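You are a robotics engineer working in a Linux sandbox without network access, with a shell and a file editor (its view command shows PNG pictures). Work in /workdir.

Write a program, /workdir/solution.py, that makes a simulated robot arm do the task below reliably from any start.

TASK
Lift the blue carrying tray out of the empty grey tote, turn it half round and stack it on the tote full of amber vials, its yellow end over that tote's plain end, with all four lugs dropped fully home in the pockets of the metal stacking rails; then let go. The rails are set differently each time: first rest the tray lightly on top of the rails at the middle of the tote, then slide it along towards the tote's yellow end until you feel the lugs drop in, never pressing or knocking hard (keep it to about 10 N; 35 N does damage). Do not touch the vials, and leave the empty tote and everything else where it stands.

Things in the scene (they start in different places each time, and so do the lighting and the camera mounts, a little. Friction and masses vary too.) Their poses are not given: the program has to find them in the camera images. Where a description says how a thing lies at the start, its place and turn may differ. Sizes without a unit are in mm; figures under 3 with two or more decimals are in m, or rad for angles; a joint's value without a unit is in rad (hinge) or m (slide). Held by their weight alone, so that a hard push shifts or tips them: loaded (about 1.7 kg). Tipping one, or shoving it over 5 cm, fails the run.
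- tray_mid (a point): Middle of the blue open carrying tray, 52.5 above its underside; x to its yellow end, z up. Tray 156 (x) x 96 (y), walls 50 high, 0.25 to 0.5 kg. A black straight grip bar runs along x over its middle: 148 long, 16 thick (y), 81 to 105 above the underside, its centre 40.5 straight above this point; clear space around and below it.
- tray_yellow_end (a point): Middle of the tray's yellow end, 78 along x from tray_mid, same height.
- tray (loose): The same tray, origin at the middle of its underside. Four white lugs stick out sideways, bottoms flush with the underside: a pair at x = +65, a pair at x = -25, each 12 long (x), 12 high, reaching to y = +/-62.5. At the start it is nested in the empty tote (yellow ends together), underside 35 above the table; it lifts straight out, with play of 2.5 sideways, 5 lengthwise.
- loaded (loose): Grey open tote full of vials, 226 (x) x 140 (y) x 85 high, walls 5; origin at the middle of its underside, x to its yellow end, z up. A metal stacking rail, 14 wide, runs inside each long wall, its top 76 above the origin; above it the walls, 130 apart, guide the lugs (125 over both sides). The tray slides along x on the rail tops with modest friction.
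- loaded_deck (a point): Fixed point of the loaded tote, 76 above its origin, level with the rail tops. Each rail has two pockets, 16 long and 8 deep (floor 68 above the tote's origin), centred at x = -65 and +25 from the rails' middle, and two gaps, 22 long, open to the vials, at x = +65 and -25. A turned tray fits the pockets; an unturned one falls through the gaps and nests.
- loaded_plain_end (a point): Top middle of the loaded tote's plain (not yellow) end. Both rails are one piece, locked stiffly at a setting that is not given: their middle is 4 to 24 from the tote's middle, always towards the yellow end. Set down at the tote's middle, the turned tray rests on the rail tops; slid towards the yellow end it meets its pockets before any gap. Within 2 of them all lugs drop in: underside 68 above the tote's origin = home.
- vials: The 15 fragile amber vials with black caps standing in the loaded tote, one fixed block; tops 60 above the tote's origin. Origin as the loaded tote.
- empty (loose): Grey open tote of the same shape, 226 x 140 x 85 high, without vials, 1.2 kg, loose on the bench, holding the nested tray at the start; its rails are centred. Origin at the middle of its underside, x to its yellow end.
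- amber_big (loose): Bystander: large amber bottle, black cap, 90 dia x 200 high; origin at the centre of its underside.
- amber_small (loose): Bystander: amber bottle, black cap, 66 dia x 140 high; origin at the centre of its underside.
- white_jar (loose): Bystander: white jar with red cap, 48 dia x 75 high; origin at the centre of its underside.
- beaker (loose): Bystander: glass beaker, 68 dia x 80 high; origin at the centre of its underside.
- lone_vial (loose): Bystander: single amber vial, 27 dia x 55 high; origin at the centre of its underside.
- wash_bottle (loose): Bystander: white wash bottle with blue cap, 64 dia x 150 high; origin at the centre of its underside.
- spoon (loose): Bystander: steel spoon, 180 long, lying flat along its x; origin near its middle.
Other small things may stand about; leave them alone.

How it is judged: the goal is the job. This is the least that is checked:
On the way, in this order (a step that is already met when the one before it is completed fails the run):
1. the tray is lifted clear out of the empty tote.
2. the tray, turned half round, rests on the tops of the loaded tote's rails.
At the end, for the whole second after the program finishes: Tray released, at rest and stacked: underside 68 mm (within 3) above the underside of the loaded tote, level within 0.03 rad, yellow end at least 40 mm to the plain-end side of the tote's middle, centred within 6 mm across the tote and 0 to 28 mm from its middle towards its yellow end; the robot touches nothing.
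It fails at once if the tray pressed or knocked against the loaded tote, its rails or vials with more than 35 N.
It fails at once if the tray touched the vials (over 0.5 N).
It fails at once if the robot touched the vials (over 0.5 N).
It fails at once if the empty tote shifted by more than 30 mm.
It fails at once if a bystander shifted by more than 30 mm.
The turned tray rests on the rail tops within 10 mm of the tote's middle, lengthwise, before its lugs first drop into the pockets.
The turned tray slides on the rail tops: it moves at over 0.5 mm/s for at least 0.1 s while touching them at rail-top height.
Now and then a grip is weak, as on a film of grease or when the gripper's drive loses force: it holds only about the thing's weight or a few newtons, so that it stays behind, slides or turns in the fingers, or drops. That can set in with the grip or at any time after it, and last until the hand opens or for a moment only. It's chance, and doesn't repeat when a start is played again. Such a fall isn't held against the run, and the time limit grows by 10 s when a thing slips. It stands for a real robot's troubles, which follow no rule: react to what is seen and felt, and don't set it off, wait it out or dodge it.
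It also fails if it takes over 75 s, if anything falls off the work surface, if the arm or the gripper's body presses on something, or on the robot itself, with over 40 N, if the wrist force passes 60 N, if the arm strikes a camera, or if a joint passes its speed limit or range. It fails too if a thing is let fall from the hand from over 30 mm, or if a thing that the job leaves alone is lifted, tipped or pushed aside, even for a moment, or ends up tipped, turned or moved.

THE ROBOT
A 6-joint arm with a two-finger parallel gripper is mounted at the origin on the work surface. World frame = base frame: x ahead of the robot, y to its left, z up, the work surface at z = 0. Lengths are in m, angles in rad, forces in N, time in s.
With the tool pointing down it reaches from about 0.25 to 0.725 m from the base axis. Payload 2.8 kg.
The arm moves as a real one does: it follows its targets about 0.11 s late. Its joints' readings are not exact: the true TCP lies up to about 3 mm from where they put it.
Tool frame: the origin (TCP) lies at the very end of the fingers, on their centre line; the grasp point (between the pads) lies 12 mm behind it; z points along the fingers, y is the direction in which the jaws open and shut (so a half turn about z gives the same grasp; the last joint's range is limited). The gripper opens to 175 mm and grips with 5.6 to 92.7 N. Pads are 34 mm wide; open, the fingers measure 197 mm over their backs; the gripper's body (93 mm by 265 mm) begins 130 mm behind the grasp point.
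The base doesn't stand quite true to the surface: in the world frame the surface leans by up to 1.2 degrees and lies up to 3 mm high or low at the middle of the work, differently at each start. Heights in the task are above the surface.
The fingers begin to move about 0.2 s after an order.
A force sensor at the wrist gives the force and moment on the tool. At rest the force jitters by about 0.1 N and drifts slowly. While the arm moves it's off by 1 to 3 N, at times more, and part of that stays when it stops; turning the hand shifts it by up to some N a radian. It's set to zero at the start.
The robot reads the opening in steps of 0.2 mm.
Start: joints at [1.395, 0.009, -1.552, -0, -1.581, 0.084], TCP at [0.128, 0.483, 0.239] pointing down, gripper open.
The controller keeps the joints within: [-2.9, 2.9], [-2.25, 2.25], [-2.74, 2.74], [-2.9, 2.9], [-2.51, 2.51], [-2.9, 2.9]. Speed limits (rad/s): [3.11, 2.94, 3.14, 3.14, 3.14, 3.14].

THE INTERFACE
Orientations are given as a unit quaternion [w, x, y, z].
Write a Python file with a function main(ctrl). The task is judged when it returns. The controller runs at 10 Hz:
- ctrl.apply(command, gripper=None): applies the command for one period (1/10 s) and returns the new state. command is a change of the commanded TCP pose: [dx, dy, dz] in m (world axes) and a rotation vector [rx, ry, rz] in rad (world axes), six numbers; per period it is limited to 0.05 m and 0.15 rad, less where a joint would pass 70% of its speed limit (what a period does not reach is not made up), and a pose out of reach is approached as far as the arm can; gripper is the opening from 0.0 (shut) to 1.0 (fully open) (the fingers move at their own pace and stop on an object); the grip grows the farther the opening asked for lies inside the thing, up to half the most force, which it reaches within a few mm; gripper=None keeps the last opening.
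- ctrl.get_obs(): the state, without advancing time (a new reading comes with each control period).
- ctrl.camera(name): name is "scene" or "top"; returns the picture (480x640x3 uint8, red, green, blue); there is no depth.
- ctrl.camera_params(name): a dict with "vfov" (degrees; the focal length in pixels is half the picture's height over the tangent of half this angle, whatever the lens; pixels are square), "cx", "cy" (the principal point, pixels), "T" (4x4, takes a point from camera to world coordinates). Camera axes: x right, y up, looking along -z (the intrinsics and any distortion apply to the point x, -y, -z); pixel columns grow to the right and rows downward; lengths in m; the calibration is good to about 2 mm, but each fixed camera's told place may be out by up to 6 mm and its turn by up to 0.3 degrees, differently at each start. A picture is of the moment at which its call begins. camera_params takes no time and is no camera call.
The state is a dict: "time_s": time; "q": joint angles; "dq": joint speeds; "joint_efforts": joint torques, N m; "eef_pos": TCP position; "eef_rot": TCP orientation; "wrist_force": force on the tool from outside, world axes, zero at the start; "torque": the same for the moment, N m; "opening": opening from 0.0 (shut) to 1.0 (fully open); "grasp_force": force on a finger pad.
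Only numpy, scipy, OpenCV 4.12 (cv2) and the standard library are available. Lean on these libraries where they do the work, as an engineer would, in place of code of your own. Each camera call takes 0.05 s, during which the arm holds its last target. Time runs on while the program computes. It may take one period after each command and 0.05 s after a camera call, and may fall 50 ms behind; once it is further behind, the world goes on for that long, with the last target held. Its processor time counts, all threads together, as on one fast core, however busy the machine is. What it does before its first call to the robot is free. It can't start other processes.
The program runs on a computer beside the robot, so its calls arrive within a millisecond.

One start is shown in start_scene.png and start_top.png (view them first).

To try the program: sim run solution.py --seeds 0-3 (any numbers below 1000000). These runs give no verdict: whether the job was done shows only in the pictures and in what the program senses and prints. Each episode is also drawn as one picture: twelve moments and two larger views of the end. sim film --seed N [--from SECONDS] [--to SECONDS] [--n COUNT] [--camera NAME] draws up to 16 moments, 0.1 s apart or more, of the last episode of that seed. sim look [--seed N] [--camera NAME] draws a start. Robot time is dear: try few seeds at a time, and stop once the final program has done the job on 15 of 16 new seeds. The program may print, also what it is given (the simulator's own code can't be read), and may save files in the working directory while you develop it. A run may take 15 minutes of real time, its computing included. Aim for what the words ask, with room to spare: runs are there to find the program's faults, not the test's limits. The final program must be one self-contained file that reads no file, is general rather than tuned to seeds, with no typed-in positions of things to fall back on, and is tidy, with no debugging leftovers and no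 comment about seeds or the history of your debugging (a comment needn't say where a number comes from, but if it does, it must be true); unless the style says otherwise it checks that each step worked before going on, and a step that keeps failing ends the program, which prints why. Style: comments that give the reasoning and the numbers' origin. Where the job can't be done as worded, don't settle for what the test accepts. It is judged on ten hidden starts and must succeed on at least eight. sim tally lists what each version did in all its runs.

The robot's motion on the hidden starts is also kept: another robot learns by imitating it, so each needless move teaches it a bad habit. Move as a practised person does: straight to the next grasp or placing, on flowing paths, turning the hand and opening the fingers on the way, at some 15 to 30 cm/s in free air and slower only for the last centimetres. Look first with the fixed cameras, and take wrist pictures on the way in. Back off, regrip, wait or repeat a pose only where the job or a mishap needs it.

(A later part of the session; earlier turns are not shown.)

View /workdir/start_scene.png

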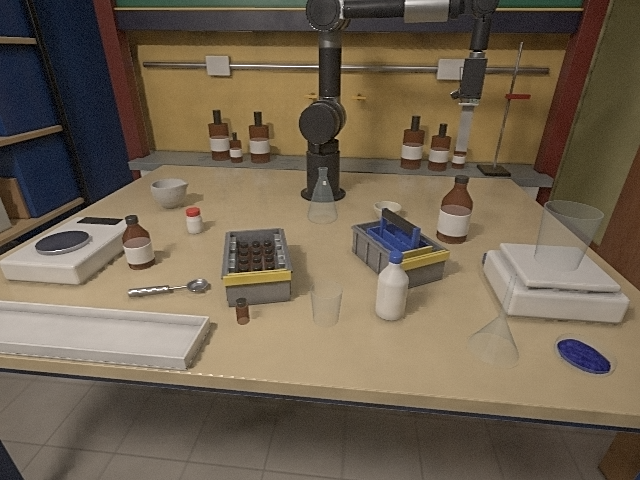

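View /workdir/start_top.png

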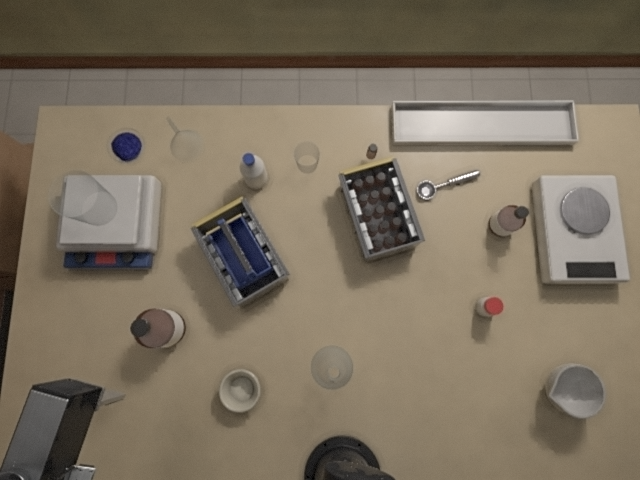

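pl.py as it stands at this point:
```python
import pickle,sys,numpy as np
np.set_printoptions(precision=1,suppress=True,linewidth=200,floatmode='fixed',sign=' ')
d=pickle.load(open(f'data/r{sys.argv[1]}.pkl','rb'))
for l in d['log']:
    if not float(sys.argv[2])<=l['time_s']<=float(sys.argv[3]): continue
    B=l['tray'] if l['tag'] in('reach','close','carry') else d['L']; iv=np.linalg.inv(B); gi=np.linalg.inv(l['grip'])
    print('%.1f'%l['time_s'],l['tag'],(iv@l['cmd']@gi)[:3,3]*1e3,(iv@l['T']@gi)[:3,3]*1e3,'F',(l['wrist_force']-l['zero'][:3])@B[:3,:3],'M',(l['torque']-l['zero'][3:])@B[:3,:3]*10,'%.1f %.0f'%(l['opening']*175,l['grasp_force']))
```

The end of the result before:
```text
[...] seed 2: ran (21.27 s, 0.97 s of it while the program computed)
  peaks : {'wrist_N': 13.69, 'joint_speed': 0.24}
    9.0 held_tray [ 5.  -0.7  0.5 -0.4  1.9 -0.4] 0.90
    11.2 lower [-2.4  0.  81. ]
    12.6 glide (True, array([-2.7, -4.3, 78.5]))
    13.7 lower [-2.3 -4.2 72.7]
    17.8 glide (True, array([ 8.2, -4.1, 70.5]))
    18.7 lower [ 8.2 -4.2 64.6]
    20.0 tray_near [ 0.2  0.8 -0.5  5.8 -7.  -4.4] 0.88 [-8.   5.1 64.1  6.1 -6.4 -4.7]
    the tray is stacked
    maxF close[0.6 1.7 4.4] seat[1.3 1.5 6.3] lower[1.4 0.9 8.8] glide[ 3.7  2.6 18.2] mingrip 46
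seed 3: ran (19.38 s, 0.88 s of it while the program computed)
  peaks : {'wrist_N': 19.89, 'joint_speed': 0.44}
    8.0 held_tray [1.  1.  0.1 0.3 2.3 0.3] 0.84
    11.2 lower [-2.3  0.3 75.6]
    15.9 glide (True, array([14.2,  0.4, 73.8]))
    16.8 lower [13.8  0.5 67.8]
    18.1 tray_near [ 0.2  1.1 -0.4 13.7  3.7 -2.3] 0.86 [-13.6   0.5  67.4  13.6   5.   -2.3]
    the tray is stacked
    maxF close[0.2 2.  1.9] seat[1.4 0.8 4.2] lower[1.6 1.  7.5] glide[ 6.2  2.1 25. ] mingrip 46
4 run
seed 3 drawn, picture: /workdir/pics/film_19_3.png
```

```bash
cd /workdir; python3 pl.py 0 3.8 11.5; echo; python3 pl.py 3 10.8 17; echo;  python3 pl.py 2 3.8 6.5;python3 pl.py 2 8.5 14
```

```text
3.9 reach [-0.3 -0.2 81.5] [ -1.1  -0.1 101.8] F [-2.0  4.8  0.9] M [ 2.2  0.7 -0.4] 38.1 0
4.0 reach [-0.1 -0.1 61.5] [-0.9  0.1 83.2] F [-1.9  3.4 -0.1] M [ 1.2  0.6 -0.3] 38.1 0
4.1 reach [-0.0 -0.0 41.5] [-0.6  0.0 63.5] F [-1.7  4.0  0.6] M [ 1.2  0.5 -0.3] 38.1 0
4.2 reach [-0.0 -0.0 23.3] [-0.4  0.1 43.8] F [-1.1  4.8 -0.7] M [ 1.2  0.5 -0.3] 38.1 0
4.3 reach [ 0.0 -0.0  9.8] [ 0.0 -0.0 25.9] F [-1.6  4.5 -0.7] M [ 1.5  0.5 -0.3] 38.1 0
4.4 reach [-0.0 -0.0  2.4] [ 0.3 -0.2 12.3] F [-1.5  3.8 -1.9] M [ 1.3  0.2 -0.4] 38.1 0
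4.5 reach [-0.0 -0.0  0.1] [ 0.3 -0.2  4.5] F [-2.0  4.0 -1.4] M [ 1.4  0.4 -0.4] 38.1 0
4.6 reach [-0.0 -0.0 -0.0] [-0.0  0.1  1.7] F [-2.0  3.8 -0.7] M [ 1.5  0.5 -0.2] 38.1 0
4.7 reach [-0.0 -0.0 -0.0] [-0.4  0.4  1.4] F [-1.6  3.9 -0.0] M [ 1.4  0.5 -0.3] 38.1 0
4.8 close [-0.0 -0.0 -0.0] [-0.5  0.4  1.4] F [ 0.3 -0.1  0.5] M [-0.1  0.1  0.1] 38.1 0
4.9 close [-0.0 -0.0 -0.0] [-0.5  0.4  1.2] F [ 0.1  0.0  0.3] M [-0.1  0.1  0.0] 38.1 0
5.0 close [-0.0 -0.0 -0.0] [-0.3  0.2  0.9] F [-0.0 -0.2 -0.1] M [-0.0 -0.4 -0.0] 35.4 0
5.1 close [-0.0 -0.0 -0.0] [-0.2  0.1  0.7] F [ 0.0 -0.1 -0.3] M [ 0.2  0.0 -0.1] 32.5 0
5.2 close [-0.0 -0.0 -0.0] [-0.1  0.1  0.7] F [ 0.2 -0.2 -0.1] M [ 0.1 -0.1  0.0] 29.4 0
5.3 close [-0.0 -0.0 -0.0] [-0.1  0.1  0.7] F [ 0.1 -0.0 -0.0] M [-0.1 -0.2 -0.0] 26.5 0
5.4 close [-0.0 -0.0 -0.0] [-0.1  0.1  0.6] F [ 0.1 -0.1  0.1] M [-0.0 -0.3 -0.1] 23.4 0
5.5 close [-0.0 -0.0 -0.0] [-0.2 -0.1  0.6] F [ 0.3  0.0 -0.1] M [-0.0 -0.2  0.0] 20.5 0
5.6 close [-0.0 -0.0 -0.0] [-0.4 -0.0  0.6] F [ 0.3  0.9 -0.0] M [ 2.1 -1.1  0.1] 17.4 0
5.7 close [-0.0 -0.0 -0.0] [-0.5 -0.1  0.6] F [ 0.5  0.7  1.3] M [-0.2 -1.9 -0.4] 15.9 46
5.8 carry [-0.0 -0.0  0.6] [-0.5 -0.1  0.6] F [ 0.6  0.7  1.3] M [-0.4 -1.9 -0.3] 15.9 46
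5.9 carry [-0.0 -0.0  4.9] [-0.5 -0.1  0.6] F [ 0.2  0.9  0.7] M [ 0.8 -0.8  0.1] 15.9 27
6.0 carry [-0.1 -0.1 14.9] [ 0.9 -1.7  2.8] F [-0.2 -0.2 -4.4] M [-1.1 -0.2 -0.0] 15.9 27
6.1 carry [-0.3 -0.2 30.7] [ 1.1 -2.0 13.2] F [-0.2  0.2 -4.1] M [-0.2 -0.3 -0.1] 15.9 27
6.2 carry [-0.4 -0.3 50.0] [-0.1 -1.3 30.6] F [ 1.2 -5.5 -0.3] M [-6.4 -1.0 -0.2] 12.9 0
6.3 carry [-0.6 -0.4 69.1] [-1.3 -0.6 50.5] F [ 0.6 -0.1  0.2] M [ 0.2  0.1  0.1] 1.5 0
6.4 let_go [ 125.1 -328.6  104.1] [ 126.9 -327.4  102.4] F [ 0.3 -0.0  3.5] M [-0.0 -0.3  0.0] 0.5 0
6.5 let_go [ 125.1 -328.6  104.1] [ 126.6 -327.4  105.5] F [-0.3 -0.1 -1.3] M [-0.1  0.6 -0.1] 0.5 0
6.6 let_go [ 125.1 -328.6  104.1] [ 126.0 -327.6  105.5] F [-0.1 -0.2 -0.4] M [-0.4  0.4  0.0] 16.2 0
6.7 let_go [ 125.1 -328.6  104.1] [ 125.9 -327.6  105.5] F [-0.0  0.2 -0.1] M [-0.2  0.2  0.0] 34.5 0
6.8 let_go [ 125.1 -328.6  105.1] [ 125.6 -327.7  105.5] F [-0.0  0.1  0.0] M [-0.1 -0.0  0.1] 37.6 0
6.9 let_go [ 125.1 -328.6  111.3] [ 123.9 -328.0  105.7] F [-0.2  0.0 -1.3] M [-0.2  0.4 -0.0] 37.9 0
7.0 let_go [ 125.1 -328.6  123.9] [ 122.6 -328.3  110.8] F [-0.4 -0.2 -1.7] M [-0.1  0.3 -0.1] 38.1 0
7.1 let_go [ 125.1 -328.6  139.3] [ 123.6 -327.9  123.8] F [-0.2  0.0 -0.5] M [-0.1 -0.0  0.0] 38.1 0
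7.2 let_go [ 125.1 -328.6  151.9] [ 125.0 -327.4  139.8] F [ 0.3  0.9  1.5] M [ 0.2 -0.1  0.1] 38.1 0
7.3 let_go [ 125.1 -328.6  158.1] [ 125.8 -327.1  152.6] F [-0.0  0.4  1.0] M [-0.1  0.0 -0.1] 38.1 0
7.4 let_go [ 125.1 -328.6  159.1] [ 125.7 -327.0  158.7] F [ 0.2  0.0  0.9] M [-0.0 -0.2 -0.1] 38.1 0
7.6 reach [ -0.7  -1.3 123.2] [ -1.1  -1.2 124.0] F [-0.2  0.1 -0.8] M [-0.1 -0.1 -0.0] 38.1 0
7.7 reach [ -0.6  -1.2 122.5] [ -1.2  -1.1 125.2] F [-0.4 -0.1  0.3] M [ 0.1  0.1  0.0] 38.1 0
7.8 reach [ -0.5  -1.0 118.3] [ -1.2  -1.1 124.4] F [-0.8  0.2  0.4] M [ 0.2  0.5  0.0] 38.1 0
7.9 reach [ -0.4  -0.8 108.3] [ -1.1  -0.7 120.5] F [-0.2 -0.2  1.7] M [ 0.4  0.2 -0.1] 38.1 0
8.0 reach [-0.3 -0.5 92.5] [ -1.0  -0.2 109.3] F [-0.3 -0.2  0.9] M [ 0.3  0.4 -0.2] 38.1 0
8.1 reach [-0.2 -0.3 73.2] [-0.3 -0.2 92.7] F [ 0.5 -0.2  0.6] M [ 0.1  0.0  0.0] 38.1 0
8.2 reach [-0.0 -0.1 53.2] [ 0.1 -0.2 73.5] F [-0.2 -0.0  0.4] M [-0.1 -0.0  0.0] 38.1 0
8.3 reach [  0.0   0.0  33.6] [ 0.5 -0.1 53.5] F [ 0.5  0.2  0.7] M [ 0.2 -0.0 -0.0] 38.1 0
8.4 reach [  0.0   0.0  17.0] [ 0.9 -0.1 34.2] F [ 0.6 -0.1 -0.6] M [ 0.2 -0.0  0.0] 38.1 0
8.5 reach [ 0.0  0.0  6.0] [ 1.4 -0.2 17.9] F [-0.1 -0.2 -1.4] M [-0.0 -0.2 -0.0] 38.1 0
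8.6 reach [ 0.0 -0.0  1.0] [ 1.3 -0.3  6.9] F [ 0.5  0.3 -1.4] M [ 0.1  0.1 -0.1] 38.1 0
8.7 reach [ 0.0  0.0  0.0] [ 0.8 -0.1  1.9] F [-0.2  0.1 -0.8] M [ 0.1 -0.0 -0.1] 38.1 0
8.8 reach [ 0.0  0.0 -0.0] [ 0.2  0.3  1.0] F [-0.2 -0.1 -0.1] M [ 0.2  0.2  0.2] 38.1 0
8.9 reach [ 0.0  0.0 -0.0] [-0.1  0.5  1.0] F [-0.2  0.0 -0.1] M [ 0.1  0.0  0.0] 38.1 0
9.0 close [ 0.0  0.0 -0.0] [-0.2  0.5  1.0] F [ 0.1 -0.1  0.5] M [ 0.0  0.0 -0.1] 38.1 0
9.1 close [ 0.0  0.0 -0.0] [-0.1  0.3  0.8] F [ 0.0 -0.1  0.1] M [-0.2 -0.2 -0.0] 38.1 0
9.2 close [ 0.0  0.0 -0.0] [-0.0  0.3  0.7] F [ 0.2 -0.0 -0.1] M [ 0.0 -0.2 -0.0] 35.4 0
9.3 close [ 0.0  0.0 -0.0] [-0.0  0.2  0.7] F [ 0.0  0.0 -0.0] M [-0.1 -0.1  0.1] 32.5 0
9.4 close [ 0.0  0.0 -0.0] [-0.0  0.2  0.7] F [ 0.3  0.1  0.2] M [ 0.2 -0.2 -0.0] 29.4 0
9.5 close [ 0.0  0.0 -0.0] [-0.1  0.1  0.7] F [ 0.0  0.1 -0.2] M [ 0.0  0.1  0.1] 26.5 0
9.6 close [ 0.0  0.0 -0.0] [-0.3 -0.1  0.7] F [ 0.0  0.3 -0.0] M [ 0.0 -0.1 -0.0] 23.4 0
9.7 close [ 0.0  0.0 -0.0] [-0.3 -0.1  0.7] F [ 0.4 -0.1 -0.0] M [ 0.1 -0.0 -0.1] 20.5 0
9.8 close [ 0.0  0.0 -0.0] [-0.4 -0.2  0.7] F [ 0.2  0.3  0.1] M [ 0.1 -0.1 -0.1] 17.4 0
9.9 close [ 0.0  0.0 -0.0] [-0.4 -0.1  0.7] F [ 0.4  0.4  0.4] M [-0.2 -0.7 -0.2] 15.9 46
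10.0 carry [-0.0 -0.0  0.7] [-0.4 -0.1  0.7] F [ 0.6  0.3  0.6] M [-0.2 -0.9 -0.1] 15.9 46
10.1 carry [-0.0 -0.1  4.9] [-0.4 -0.2  0.7] F [ 0.6  0.1  0.6] M [-0.6 -1.2  0.3] 16.0 9
10.2 carry [-0.1 -0.2 15.0] [ 0.8 -1.3  3.1] F [ 0.4  0.0 -2.4] M [ 2.1 -0.2  0.2] 16.0 8
10.3 carry [-0.2 -0.4 30.8] [ 0.9 -1.6 13.7] F [ 0.4 -0.0 -2.8] M [-0.2 -0.1  0.2] 16.0 8
10.4 carry [-0.3 -0.6 50.0] [ 0.0 -1.3 30.9] F [-0.0 -0.4 -0.7] M [ 0.3 -0.3  0.2] 12.3 0
10.5 carry [-0.4 -0.8 69.0] [-1.0 -0.8 50.4] F [-0.4  0.8  0.3] M [ 0.1 -0.0  0.1] 1.5 0
10.6 let_go [ 124.1 -328.2  104.9] [ 125.8 -327.2  103.1] F [ 0.8 -0.8  3.4] M [ 0.0 -0.4 -0.1] 0.5 0
10.7 let_go [ 124.1 -328.2  104.9] [ 125.6 -327.2  106.2] F [-0.1 -0.2 -1.0] M [-0.1  0.4 -0.1] 0.5 0
10.8 let_go [ 124.1 -328.2  104.9] [ 125.0 -327.3  106.2] F [-0.1 -0.0 -0.3] M [-0.1  0.1  0.0] 16.2 0
10.9 let_go [ 124.1 -328.2  104.9] [ 124.9 -327.3  106.2] F [-0.0 -0.0 -0.1] M [ 0.1  0.0  0.1] 34.5 0
11.0 let_go [ 124.1 -328.2  105.9] [ 124.6 -327.4  106.2] F [ 0.0  0.0 -0.1] M [-0.0 -0.1 -0.0] 37.6 0
11.1 let_go [ 124.2 -328.2  112.1] [ 123.0 -327.7  106.5] F [-0.7 -0.4 -1.2] M [-0.3  0.2  0.1] 37.9 0
11.2 let_go [ 124.2 -328.2  124.7] [ 121.9 -327.9  111.7] F [-0.4  0.0 -2.2] M [-0.2  0.2  0.0] 38.1 0
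11.3 let_go [ 124.3 -328.2  140.1] [ 122.9 -327.5  124.6] F [-0.3  0.1 -1.2] M [ 0.1 -0.1  0.1] 38.1 0
11.4 let_go [ 124.4 -328.2  152.7] [ 124.3 -327.1  140.6] F [ 0.2 -0.6 -0.4] M [-0.1 -0.2 -0.2] 38.1 0

10.8 lower [-2.5  0.0 76.4] [-2.3  0.3 77.6] F [-0.0 -0.2  0.7] M [-0.2  0.2 -0.2] 15.9 46
10.9 lower [-2.5  0.0 75.8] [-2.3  0.3 77.0] F [-0.3 -0.4  0.7] M [-0.1  0.2  0.0] 15.9 46
11.0 lower [-2.5  0.0 75.2] [-2.3  0.3 76.4] F [-0.1 -0.2  0.7] M [-0.3  0.2  0.0] 15.9 46
11.1 lower [-2.5  0.0 74.6] [-2.3  0.3 75.8] F [ 0.1 -0.2  0.5] M [-0.1  0.1  0.0] 15.9 46
11.2 lower [-2.5  0.0 74.0] [-2.3  0.3 75.6] F [-1.6  1.0  7.5] M [ 3.9  3.2 -0.1] 15.9 46
11.3 glide [-1.8  0.0 74.1] [-2.3  0.3 75.6] F [-2.9  1.3 11.5] M [ 5.0  5.8 -0.0] 15.9 46
11.4 glide [-1.8  0.0 74.3] [-2.4  0.2 75.5] F [-4.3  2.1 20.1] M [ 7.4  9.6 -0.2] 15.9 46
11.5 glide [-1.8  0.0 74.8] [-2.4  0.2 75.5] F [-4.2  2.1 19.6] M [ 7.1  9.6 -0.2] 15.9 46
11.6 glide [-1.8  0.1 75.4] [-2.4  0.2 75.5] F [-4.4  1.8 19.4] M [ 6.8  9.7 -0.3] 15.9 46
11.7 glide [-1.8  0.1 75.9] [-2.3  0.2 75.6] F [-3.4  1.2 14.1] M [ 4.2  7.7  0.0] 15.9 46
11.8 glide [-1.8  0.1 76.2] [-2.2  0.2 75.6] F [-2.6  0.4 10.5] M [ 3.0  5.7  0.2] 15.9 46
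11.9 glide [-1.1  0.1 76.4] [-2.0  0.1 75.7] F [-2.0  0.1  6.6] M [ 1.7  4.7  0.4] 15.9 46
12.0 glide [-0.4  0.1 76.4] [-1.1  0.0 75.7] F [-0.6 -0.1  2.5] M [ 1.2  1.0  0.2] 15.9 46
12.1 glide [  0.3   0.1  76.3] [-0.1 -0.1 75.8] F [-0.1 -0.1  0.9] M [ 0.2  0.3 -0.1] 15.9 46
12.2 glide [  0.3   0.1  75.9] [  0.4   0.0  75.9] F [-0.1 -0.2  0.5] M [ 0.0 -0.1  0.0] 15.9 46
12.3 glide [  0.3   0.1  75.5] [  0.4   0.1  75.9] F [-0.1 -0.1  0.4] M [ 0.1  0.0  0.1] 15.9 46
12.4 glide [  0.3   0.1  75.1] [  0.4   0.1  75.9] F [-0.0 -0.1  0.4] M [-0.0  0.1 -0.0] 15.9 46
12.5 glide [  0.3   0.1  74.7] [  0.4   0.1  75.9] F [-0.0 -0.3  0.4] M [-0.0  0.2 -0.1] 15.9 46
12.6 glide [  0.3   0.1  74.2] [  0.4   0.1  75.9] F [-0.1 -0.2  0.5] M [-0.1  0.3 -0.0] 15.9 46
12.7 glide [  0.3   0.1  73.8] [  0.4   0.1  75.9] F [-0.1 -0.1  0.6] M [-0.2  0.0 -0.1] 15.9 46
12.8 glide [  0.3   0.1  73.4] [  0.4   0.1  75.7] F [-0.4 -0.6  3.1] M [-0.7  0.3 -0.0] 15.9 46
12.9 glide [  1.0   0.1  73.3] [  0.4   0.0  75.7] F [-2.4  0.0 10.2] M [ 1.2  6.2 -0.2] 15.9 46
13.0 glide [  1.7   0.1  73.5] [  0.3   0.0  75.5] F [-5.8  0.9 25.0] M [  3.7  13.5   0.4] 15.9 46
13.1 glide [  1.7   0.1  74.1] [ 0.7 -0.0 75.6] F [-6.2  0.2 22.0] M [  1.7  15.5   0.2] 15.9 46
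13.2 glide [  1.7   0.1  74.7] [ 0.9 -0.0 75.6] F [-5.4  0.3 17.8] M [  2.6  13.6   0.1] 15.9 46
13.3 glide [  1.7   0.1  75.2] [ 1.1 -0.0 75.6] F [-4.2  0.1 13.9] M [  2.1  10.5   0.1] 15.9 46
13.4 glide [  1.7   0.1  75.5] [ 1.2 -0.1 75.6] F [-3.4  0.0 10.5] M [ 1.7  7.5  0.3] 15.9 46
13.5 glide [  2.4   0.1  75.7] [ 1.4 -0.1 75.7] F [-2.7 -0.1  8.6] M [ 1.4  6.1  0.3] 15.9 46
13.6 glide [  3.1   0.1  75.8] [ 2.3 -0.1 75.7] F [-1.7 -0.5  5.7] M [ 0.8  3.9  0.2] 15.9 46
13.7 glide [  3.8   0.1  75.8] [  3.4   0.1  75.7] F [-1.1 -0.5  4.2] M [-0.0  2.1 -0.0] 15.9 46
13.8 glide [  4.5   0.1  75.8] [  4.0   0.4  75.7] F [-0.6 -0.6  3.2] M [ 0.0  1.6  0.0] 15.9 46
13.9 glide [  5.2   0.1  75.7] [  4.7   0.5  75.7] F [-0.4 -0.1  1.7] M [ 0.0  0.8  0.0] 15.9 46
14.0 glide [  5.2   0.1  75.3] [  5.3   0.6  75.7] F [-0.4 -0.1  2.3] M [ 0.2  0.9  0.1] 15.9 46
14.1 glide [  5.9   0.1  75.2] [  5.5   0.6  75.7] F [-0.7  0.2  2.2] M [ 0.3  1.4 -0.0] 15.9 46
14.2 glide [  6.6   0.1  75.1] [  6.1   0.5  75.7] F [-0.7  0.1  2.1] M [ 0.3  1.2 -0.1] 15.9 46
14.3 glide [  7.3   0.1  75.0] [  7.0   0.5  75.7] F [-0.7 -0.1  2.8] M [ 0.5  1.6  0.1] 15.9 46
14.4 glide [  8.0   0.1  74.9] [  7.6   0.5  75.7] F [-0.9 -0.3  3.5] M [ 0.1  2.3  0.1] 15.9 46
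14.5 glide [  8.7   0.1  74.9] [  8.3   0.5  75.7] F [-1.2 -0.1  4.0] M [ 0.3  2.6  0.0] 15.9 46
14.6 glide [  9.4   0.1  74.9] [  9.0   0.5  75.7] F [-1.3 -0.2  4.6] M [ 0.4  3.1  0.1] 15.9 46
14.7 glide [ 10.1   0.1  74.8] [  9.7   0.5  75.6] F [-1.8  0.1  5.2] M [ 0.3  3.4  0.0] 15.9 46
14.8 glide [ 10.8   0.1  74.8] [ 10.4   0.5  75.6] F [-1.8 -0.2  5.5] M [ 0.1  3.9 -0.1] 15.9 46
14.9 glide [ 11.5   0.1  74.9] [ 11.1   0.5  75.6] F [-1.8 -0.4  5.5] M [ 0.2  3.8 -0.2] 15.9 46
15.0 glide [ 12.2   0.1  74.9] [ 11.8   0.5  75.6] F [-1.8 -0.4  5.4] M [ 0.1  3.9 -0.1] 15.9 46
15.1 glide [ 12.9   0.1  74.9] [ 12.5   0.5  75.4] F [-0.1 -0.1  2.4] M [-0.6 -0.1 -0.5] 15.9 46
15.2 glide [ 13.6   0.1  74.8] [ 13.2   0.6  75.1] F [-0.3 -0.8  0.9] M [-1.0  0.0  0.0] 15.9 46
15.3 glide [ 13.6   0.1  74.4] [ 13.6   0.7  74.8] F [-0.1 -0.2  0.6] M [-0.1 -0.2 -0.0] 15.9 46
15.4 glide [ 13.6   0.1  74.0] [ 13.7   0.7  74.6] F [-0.1 -0.2  0.7] M [-0.2  0.1  0.1] 15.9 46
15.5 glide [ 13.6   0.1  73.5] [ 13.7   0.7  74.6] F [-0.1 -0.2  0.6] M [ 0.1 -0.0  0.1] 15.9 46
15.6 glide [ 13.6   0.1  73.1] [ 13.7   0.7  74.6] F [-0.2 -0.2  0.7] M [-0.1  0.1 -0.0] 15.9 46
15.7 glide [ 13.6   0.1  72.7] [ 13.7   0.7  74.6] F [-0.2 -0.4  0.6] M [-0.1  0.1 -0.1] 15.9 46
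15.8 glide [ 13.6   0.1  72.3] [ 14.1   0.5  74.6] F [-0.2 -0.3  0.8] M [-0.2 -0.3 -0.0] 15.9 46
15.9 glide [ 13.6   0.1  71.9] [ 14.2   0.4  73.8] F [-0.1 -0.4  0.6] M [-0.1 -0.0 -0.1] 15.9 46
16.0 lower [ 13.6   0.1  71.3] [ 13.9   0.6  72.8] F [-0.3 -0.5  0.5] M [-0.1  0.1 -0.1] 15.9 46
16.1 lower [ 13.6   0.1  70.7] [ 13.9   0.6  72.0] F [-0.3 -0.3  0.5] M [-0.2  0.0 -0.1] 15.9 46
16.2 lower [ 13.6   0.1  70.1] [ 13.9   0.6  71.3] F [-0.2 -0.3  0.8] M [ 0.0  0.1 -0.1] 15.9 46
16.3 lower [ 13.6   0.1  69.5] [ 13.9   0.6  70.7] F [-0.2 -0.3  0.8] M [-0.2  0.1 -0.0] 15.9 46
16.4 lower [ 13.6   0.1  68.9] [ 13.9   0.6  70.1] F [-0.5 -0.3  0.9] M [-0.2  0.2 -0.1] 15.9 46
16.5 lower [ 13.6   0.1  68.3] [ 13.9   0.6  69.5] F [-0.3 -0.3  0.6] M [-0.1  0.0 -0.1] 15.9 46
16.6 lower [ 13.6   0.1  67.7] [ 13.9   0.6  68.8] F [-0.3 -0.1  0.7] M [-0.1  0.2  0.1] 15.9 46
16.7 lower [ 13.6   0.1  67.1] [ 13.9   0.6  68.2] F [-0.2 -0.4  0.6] M [-0.1  0.3  0.0] 15.9 46
16.8 lower [ 13.6   0.1  66.5] [ 13.8   0.5  67.8] F [-1.5 -0.5  5.7] M [-0.1  2.2 -0.0] 15.9 46
16.9 let_go [ 13.6   0.1  66.5] [ 13.9   0.5  67.7] F [-2.5  0.1  8.3] M [ 1.3  5.1  0.1] 15.9 46

3.8 reach [ 64.9  -5.1 134.2] [ 91.1  -5.9 135.9] F [ 1.3  1.9  0.3] M [-0.5  0.4 -0.3] 38.1 0
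3.9 reach [ 38.7  -3.3 134.5] [ 63.5  -3.9 136.4] F [ 1.4  1.6  0.6] M [-0.0  0.5 -0.2] 38.1 0
4.0 reach [ 18.2  -1.9 131.9] [ 37.5  -2.1 136.1] F [-0.3  1.9 -0.1] M [-0.1  1.5 -0.2] 38.1 0
4.1 reach [  6.1  -1.0 123.8] [ 17.5  -0.1 132.5] F [-0.6  2.6  1.3] M [-0.4  2.6 -0.3] 38.1 0
4.2 reach [  1.5  -0.6 109.5] [   6.6    1.9  123.7] F [ 0.1  2.4  0.9] M [ 0.4  1.9 -0.3] 38.1 0
4.3 reach [ 0.7 -0.4 90.8] [   0.5    0.2  110.8] F [-0.2  1.5  1.2] M [-0.6  1.5 -0.2] 38.1 0
4.4 reach [ 0.4 -0.2 70.8] [-0.2 -0.1 92.9] F [ 1.9  2.7  0.1] M [-0.2  0.2 -0.1] 38.1 0
4.5 reach [ 0.0 -0.0 50.8] [-0.3  0.3 73.3] F [ 2.2  2.8  0.6] M [-0.2  0.3 -0.1] 38.1 0
4.6 reach [-0.0 -0.0 31.4] [-0.6  0.4 53.5] F [ 1.2  2.6  0.4] M [-0.1  0.4 -0.3] 38.1 0
4.7 reach [-0.0 -0.0 15.4] [-0.6  0.8 34.4] F [ 1.2  1.8 -0.3] M [-0.1  0.2 -0.3] 38.1 0
4.8 reach [-0.0  0.0  5.2] [-0.4  1.2 18.5] F [ 2.0  1.8 -1.3] M [ 0.1  0.2 -0.3] 38.1 0
4.9 reach [-0.0 -0.0  0.7] [-0.4  1.2  7.5] F [ 1.6  2.7 -1.3] M [-0.0  0.2 -0.2] 38.1 0
5.0 reach [-0.0  0.0  0.0] [-0.5  1.1  2.3] F [ 1.5  2.1 -1.2] M [-0.2  0.3 -0.2] 38.1 0
5.1 reach [-0.0 -0.0 -0.0] [-0.9  0.8  1.2] F [ 1.3  2.1 -0.3] M [-0.2  0.3 -0.2] 38.1 0
5.2 reach [-0.0 -0.0 -0.0] [-1.0  0.6  1.1] F [ 1.5  2.3 -0.0] M [ 0.1  0.3 -0.2] 38.1 0
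5.3 close [-0.0 -0.0 -0.0] [-0.9  0.3  1.0] F [ 0.0 -0.1  0.5] M [ 0.0 -0.1  0.1] 38.1 0
5.4 close [-0.0 -0.0 -0.0] [-0.6  0.1  0.7] F [ 0.3 -0.0  0.2] M [ 0.0  0.0 -0.1] 38.1 0
5.5 close [-0.0 -0.0 -0.0] [-0.2  0.1  0.4] F [ 0.3  0.2  0.0] M [-0.1 -0.0 -0.0] 35.4 0
5.6 close [-0.0 -0.0 -0.0] [-0.1 -0.1  0.3] F [ 0.0  0.0  0.1] M [-0.1  0.1 -0.1] 32.5 0
5.7 close [-0.0 -0.0 -0.0] [-0.0 -0.1  0.3] F [ 0.0 -0.0  0.2] M [-0.1  0.1 -0.0] 29.4 0
5.8 close [-0.0 -0.0 -0.0] [-0.0 -0.1  0.3] F [-0.0  0.0  0.2] M [-0.1 -0.1 -0.0] 26.5 0
5.9 close [-0.0 -0.0 -0.0] [ 0.0 -0.0  0.2] F [ 0.2  1.7  1.2] M [ 3.6  0.1  0.1] 23.4 1
6.0 close [-0.0  3.7  0.0] [ 0.3  0.2 -0.2] F [-0.6  0.5  1.5] M [ 1.5  1.0 -0.0] 20.5 0
6.1 close [-0.0  3.7  0.0] [ 1.9  2.0 -2.2] F [ 0.2 -0.0 -0.6] M [-0.0 -0.3 -0.0] 17.4 0
6.2 close [-0.0  3.7  0.0] [ 2.0  2.7 -2.2] F [-0.0  0.0 -4.4] M [ 0.3 -0.2  0.1] 15.7 46
6.3 carry [ 0.0  3.7  0.6] [ 1.5  3.1 -1.7] F [-0.4 -0.2 -4.6] M [-0.2  0.2  0.1] 15.7 46
6.4 carry [ 0.1  3.7  4.9] [ 1.0  3.3 -0.7] F [-0.3  0.1 -5.1] M [ 0.1  0.0  0.0] 15.7 46
8.5 carry [ 264.7 -203.2   75.0] [ 264.0 -202.7   79.4] F [-0.5 -1.1 -5.7] M [-1.2 -1.4 -0.1] 15.7 46
8.6 carry [ 264.7 -203.2   75.0] [ 264.5 -202.5   76.1] F [-1.2  0.1 -5.3] M [ 0.2 -0.0 -0.1] 15.7 46
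8.7 carry [ 264.7 -203.2   75.0] [ 264.3 -203.0   75.9] F [-1.3 -0.2 -4.8] M [-0.0 -0.0 -0.2] 15.7 46
8.8 carry [ 264.7 -203.2   75.0] [ 264.3 -203.2   75.9] F [-1.4 -0.1 -4.5] M [-0.2  0.2  0.1] 15.7 46
9.1 line_up [ -7.4   1.3 109.9] [ -7.1   1.1 110.9] F [ 0.9 -0.6 -4.4] M [-0.0 -0.1  0.0] 15.7 46
9.2 line_up [ -6.6   1.1 106.3] [ -7.0   1.3 109.9] F [ 1.0 -0.7 -4.1] M [-0.2  0.3  0.0] 15.7 46
9.3 line_up [-5.0  0.7 99.8] [ -6.3   1.8 106.3] F [ 1.1 -0.6 -3.5] M [-0.2  0.1  0.0] 15.7 46
9.4 line_up [-3.5  0.3 93.2] [-5.5  2.1 99.8] F [ 0.7  0.1 -4.1] M [ 0.5  0.3 -0.1] 15.7 46
9.5 line_up [-2.6  0.0 89.6] [-4.5  1.3 93.1] F [ 1.0 -1.1 -5.4] M [ 0.0 -0.2 -0.1] 15.7 46
9.6 line_up [-2.5  0.0 89.0] [-3.6  0.4 89.3] F [ 1.1 -0.7 -5.2] M [-0.1 -0.4 -0.1] 15.7 46
9.7 seat [-2.5  0.0 89.0] [-2.9  0.2 88.8] F [ 1.3 -0.6 -3.9] M [ 0.1 -0.5 -0.1] 15.7 46
9.8 lower [-2.5  0.0 88.4] [-2.6  0.1 88.8] F [-0.3  0.3  0.4] M [ 0.0  0.5 -0.1] 15.7 46
9.9 lower [-2.5  0.0 87.8] [-2.4  0.2 88.5] F [-0.1  0.1  0.5] M [ 0.1  0.2 -0.0] 15.7 46
10.0 lower [-2.5  0.0 87.2] [-2.4  0.1 87.9] F [-0.3  0.3  0.5] M [-0.2  0.2  0.0] 15.7 46
10.1 lower [-2.5 -0.0 86.6] [-2.4  0.0 87.4] F [-0.2  0.2  0.2] M [ 0.1  0.3  0.1] 15.7 46
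10.2 lower [-2.5 -0.0 86.0] [-2.4  0.0 86.9] F [-0.2  0.1  0.3] M [-0.0  0.3  0.1] 15.7 46
10.3 lower [-2.5 -0.0 85.4] [-2.3  0.0 86.4] F [-0.0  0.2  0.3] M [ 0.1  0.5  0.1] 15.7 46
10.4 lower [-2.5 -0.0 84.8] [-2.3  0.1 85.9] F [-0.2  0.3  0.4] M [-0.1  0.3 -0.0] 15.7 46
10.5 lower [-2.5 -0.0 84.2] [-2.3  0.1 85.4] F [-0.1  0.2  0.5] M [ 0.0  0.3  0.1] 15.7 46
10.6 lower [-2.5 -0.0 83.6] [-2.3  0.0 84.6] F [-0.1  0.0  0.3] M [ 0.0  0.3  0.1] 15.7 46
10.7 lower [-2.5 -0.0 83.0] [-2.4 -0.0 83.9] F [ 0.2  0.5  0.3] M [-0.0  0.4 -0.0] 15.7 46
10.8 lower [-2.5 -0.0 82.4] [-2.4 -0.1 83.2] F [-0.1  0.4  0.5] M [ 0.1  0.4  0.1] 15.7 46
10.9 lower [-2.5 -0.0 81.8] [-2.5  0.1 82.6] F [ 0.0 -0.0  0.4] M [-0.0  0.3  0.0] 15.7 46
11.0 lower [-2.5 -0.0 81.2] [-2.4  0.1 82.0] F [ 0.0 -0.0  0.6] M [ 0.2  0.2  0.2] 15.7 46
11.1 lower [-2.5 -0.0 80.6] [-2.4  0.0 81.4] F [-0.2  0.2  0.6] M [ 0.0  0.3  0.1] 15.7 46
11.2 lower [-2.5 -0.0 80.0] [-2.4  0.0 81.0] F [ 0.0 -0.9  4.1] M [-1.3  1.2  0.2] 15.7 46
11.3 seat [-2.5 -0.0 80.0] [-2.3  0.1 80.8] F [-0.1 -1.2  5.7] M [-1.8  1.4  0.3] 15.7 46
11.4 seat [-2.5 -0.0 80.0] [-2.2  0.1 80.7] F [-0.2 -1.5  6.3] M [-2.3  1.0  0.3] 15.7 46
11.5 glide [-2.5 -0.7 80.0] [-2.2  0.1 80.6] F [ 0.1 -1.6  6.7] M [-2.4  0.3  0.2] 15.7 46
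11.6 glide [-2.5 -1.4 80.1] [-2.3 -0.4 80.1] F [ 0.2 -1.0  7.2] M [-0.9 -0.8 -0.0] 15.7 46
11.7 glide [-2.5 -2.1 80.2] [-2.3 -1.0 79.6] F [ 0.3  0.4  7.9] M [ 5.5 -0.3  0.0] 15.9 46
11.8 glide [-2.5 -2.8 80.3] [-2.3 -1.6 79.2] F [ 0.5  1.9  8.2] M [11.3 -0.4 -0.1] 15.9 46
11.9 glide [-2.5 -3.5 80.4] [-2.4 -2.3 79.2] F [ 0.2  2.2  6.7] M [ 9.7  0.2 -0.3] 15.9 46
12.0 glide [-2.5 -4.2 80.5] [-2.9 -3.5 78.8] F [-0.1  0.9  0.3] M [ 2.4  0.5  0.1] 15.7 46
12.1 glide [-2.5 -4.2 80.0] [-3.0 -4.3 78.9] F [-0.0  0.3  0.2] M [-0.0  0.2  0.1] 15.7 46
12.2 glide [-2.5 -4.2 79.6] [-2.8 -4.3 79.4] F [ 0.2  0.3  0.3] M [ 0.1  0.3  0.1] 15.7 46
12.3 glide [-2.5 -4.2 79.2] [-2.9 -4.4 79.4] F [ 0.1  0.3  0.3] M [-0.0  0.3  0.1] 15.7 46
12.4 glide [-2.5 -4.2 78.8] [-3.2 -4.6 79.1] F [-0.1  0.4  0.4] M [ 0.1  0.3 -0.0] 15.7 46
12.5 glide [-2.5 -4.2 78.4] [-3.0 -4.4 78.8] F [ 0.1  0.1  0.5] M [ 0.0  0.2 -0.0] 15.7 46
12.6 glide [-2.5 -4.2 77.9] [-2.7 -4.3 78.5] F [-0.0 -0.0  0.2] M [ 0.1  0.3 -0.1] 15.7 46
12.7 lower [-2.5 -4.2 77.3] [-2.6 -4.2 78.2] F [ 0.0  0.0  0.6] M [-0.1  0.2 -0.1] 15.7 46
12.8 lower [-2.5 -4.2 76.7] [-2.5 -4.2 77.8] F [-0.2  0.2  0.6] M [-0.0  0.3  0.1] 15.7 46
12.9 lower [-2.5 -4.2 76.1] [-2.4 -4.1 77.3] F [-0.1  0.2  0.4] M [-0.1  0.4  0.1] 15.7 46
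13.0 lower [-2.5 -4.2 75.5] [-2.3 -4.1 76.8] F [-0.1  0.3  0.4] M [-0.1  0.4 -0.0] 15.7 46
13.1 lower [-2.5 -4.2 74.9] [-2.3 -4.1 76.4] F [ 0.1  0.1  0.5] M [-0.1  0.4  0.1] 15.7 46
13.2 lower [-2.5 -4.2 74.3] [-2.2 -4.0 75.9] F [-0.2  0.1  0.4] M [-0.0  0.3 -0.1] 15.7 46
13.3 lower [-2.5 -4.2 73.7] [-2.1 -4.0 75.5] F [-0.3  0.3  0.4] M [-0.0  0.3 -0.0] 15.7 46
13.4 lower [-2.5 -4.2 73.1] [-2.1 -4.0 75.0] F [-0.2  0.1  0.4] M [ 0.1  0.4  0.1] 15.7 46
13.5 lower [-2.5 -4.2 72.5] [-2.1 -4.0 74.3] F [-0.3  0.3  0.7] M [-0.0  0.4 -0.0] 15.7 46
13.6 lower [-2.5 -4.2 71.9] [-2.2 -4.1 73.3] F [-0.2  0.0  0.3] M [-0.2  0.5 -0.2] 15.7 46
13.7 lower [-2.5 -4.2 71.3] [-2.3 -4.2 72.7] F [-1.4  0.7  8.8] M [ 0.7  3.5  0.0] 15.7 46
13.8 glide [-1.8 -4.2 71.5] [-2.3 -4.2 72.7] F [-2.7  0.3 12.7] M [-0.6  7.1 -0.1] 15.7 46
13.9 glide [-1.8 -4.2 71.7] [-2.2 -4.2 72.5] F [-1.7  1.0 18.2] M [ 1.3  4.7 -0.4] 15.7 46
```

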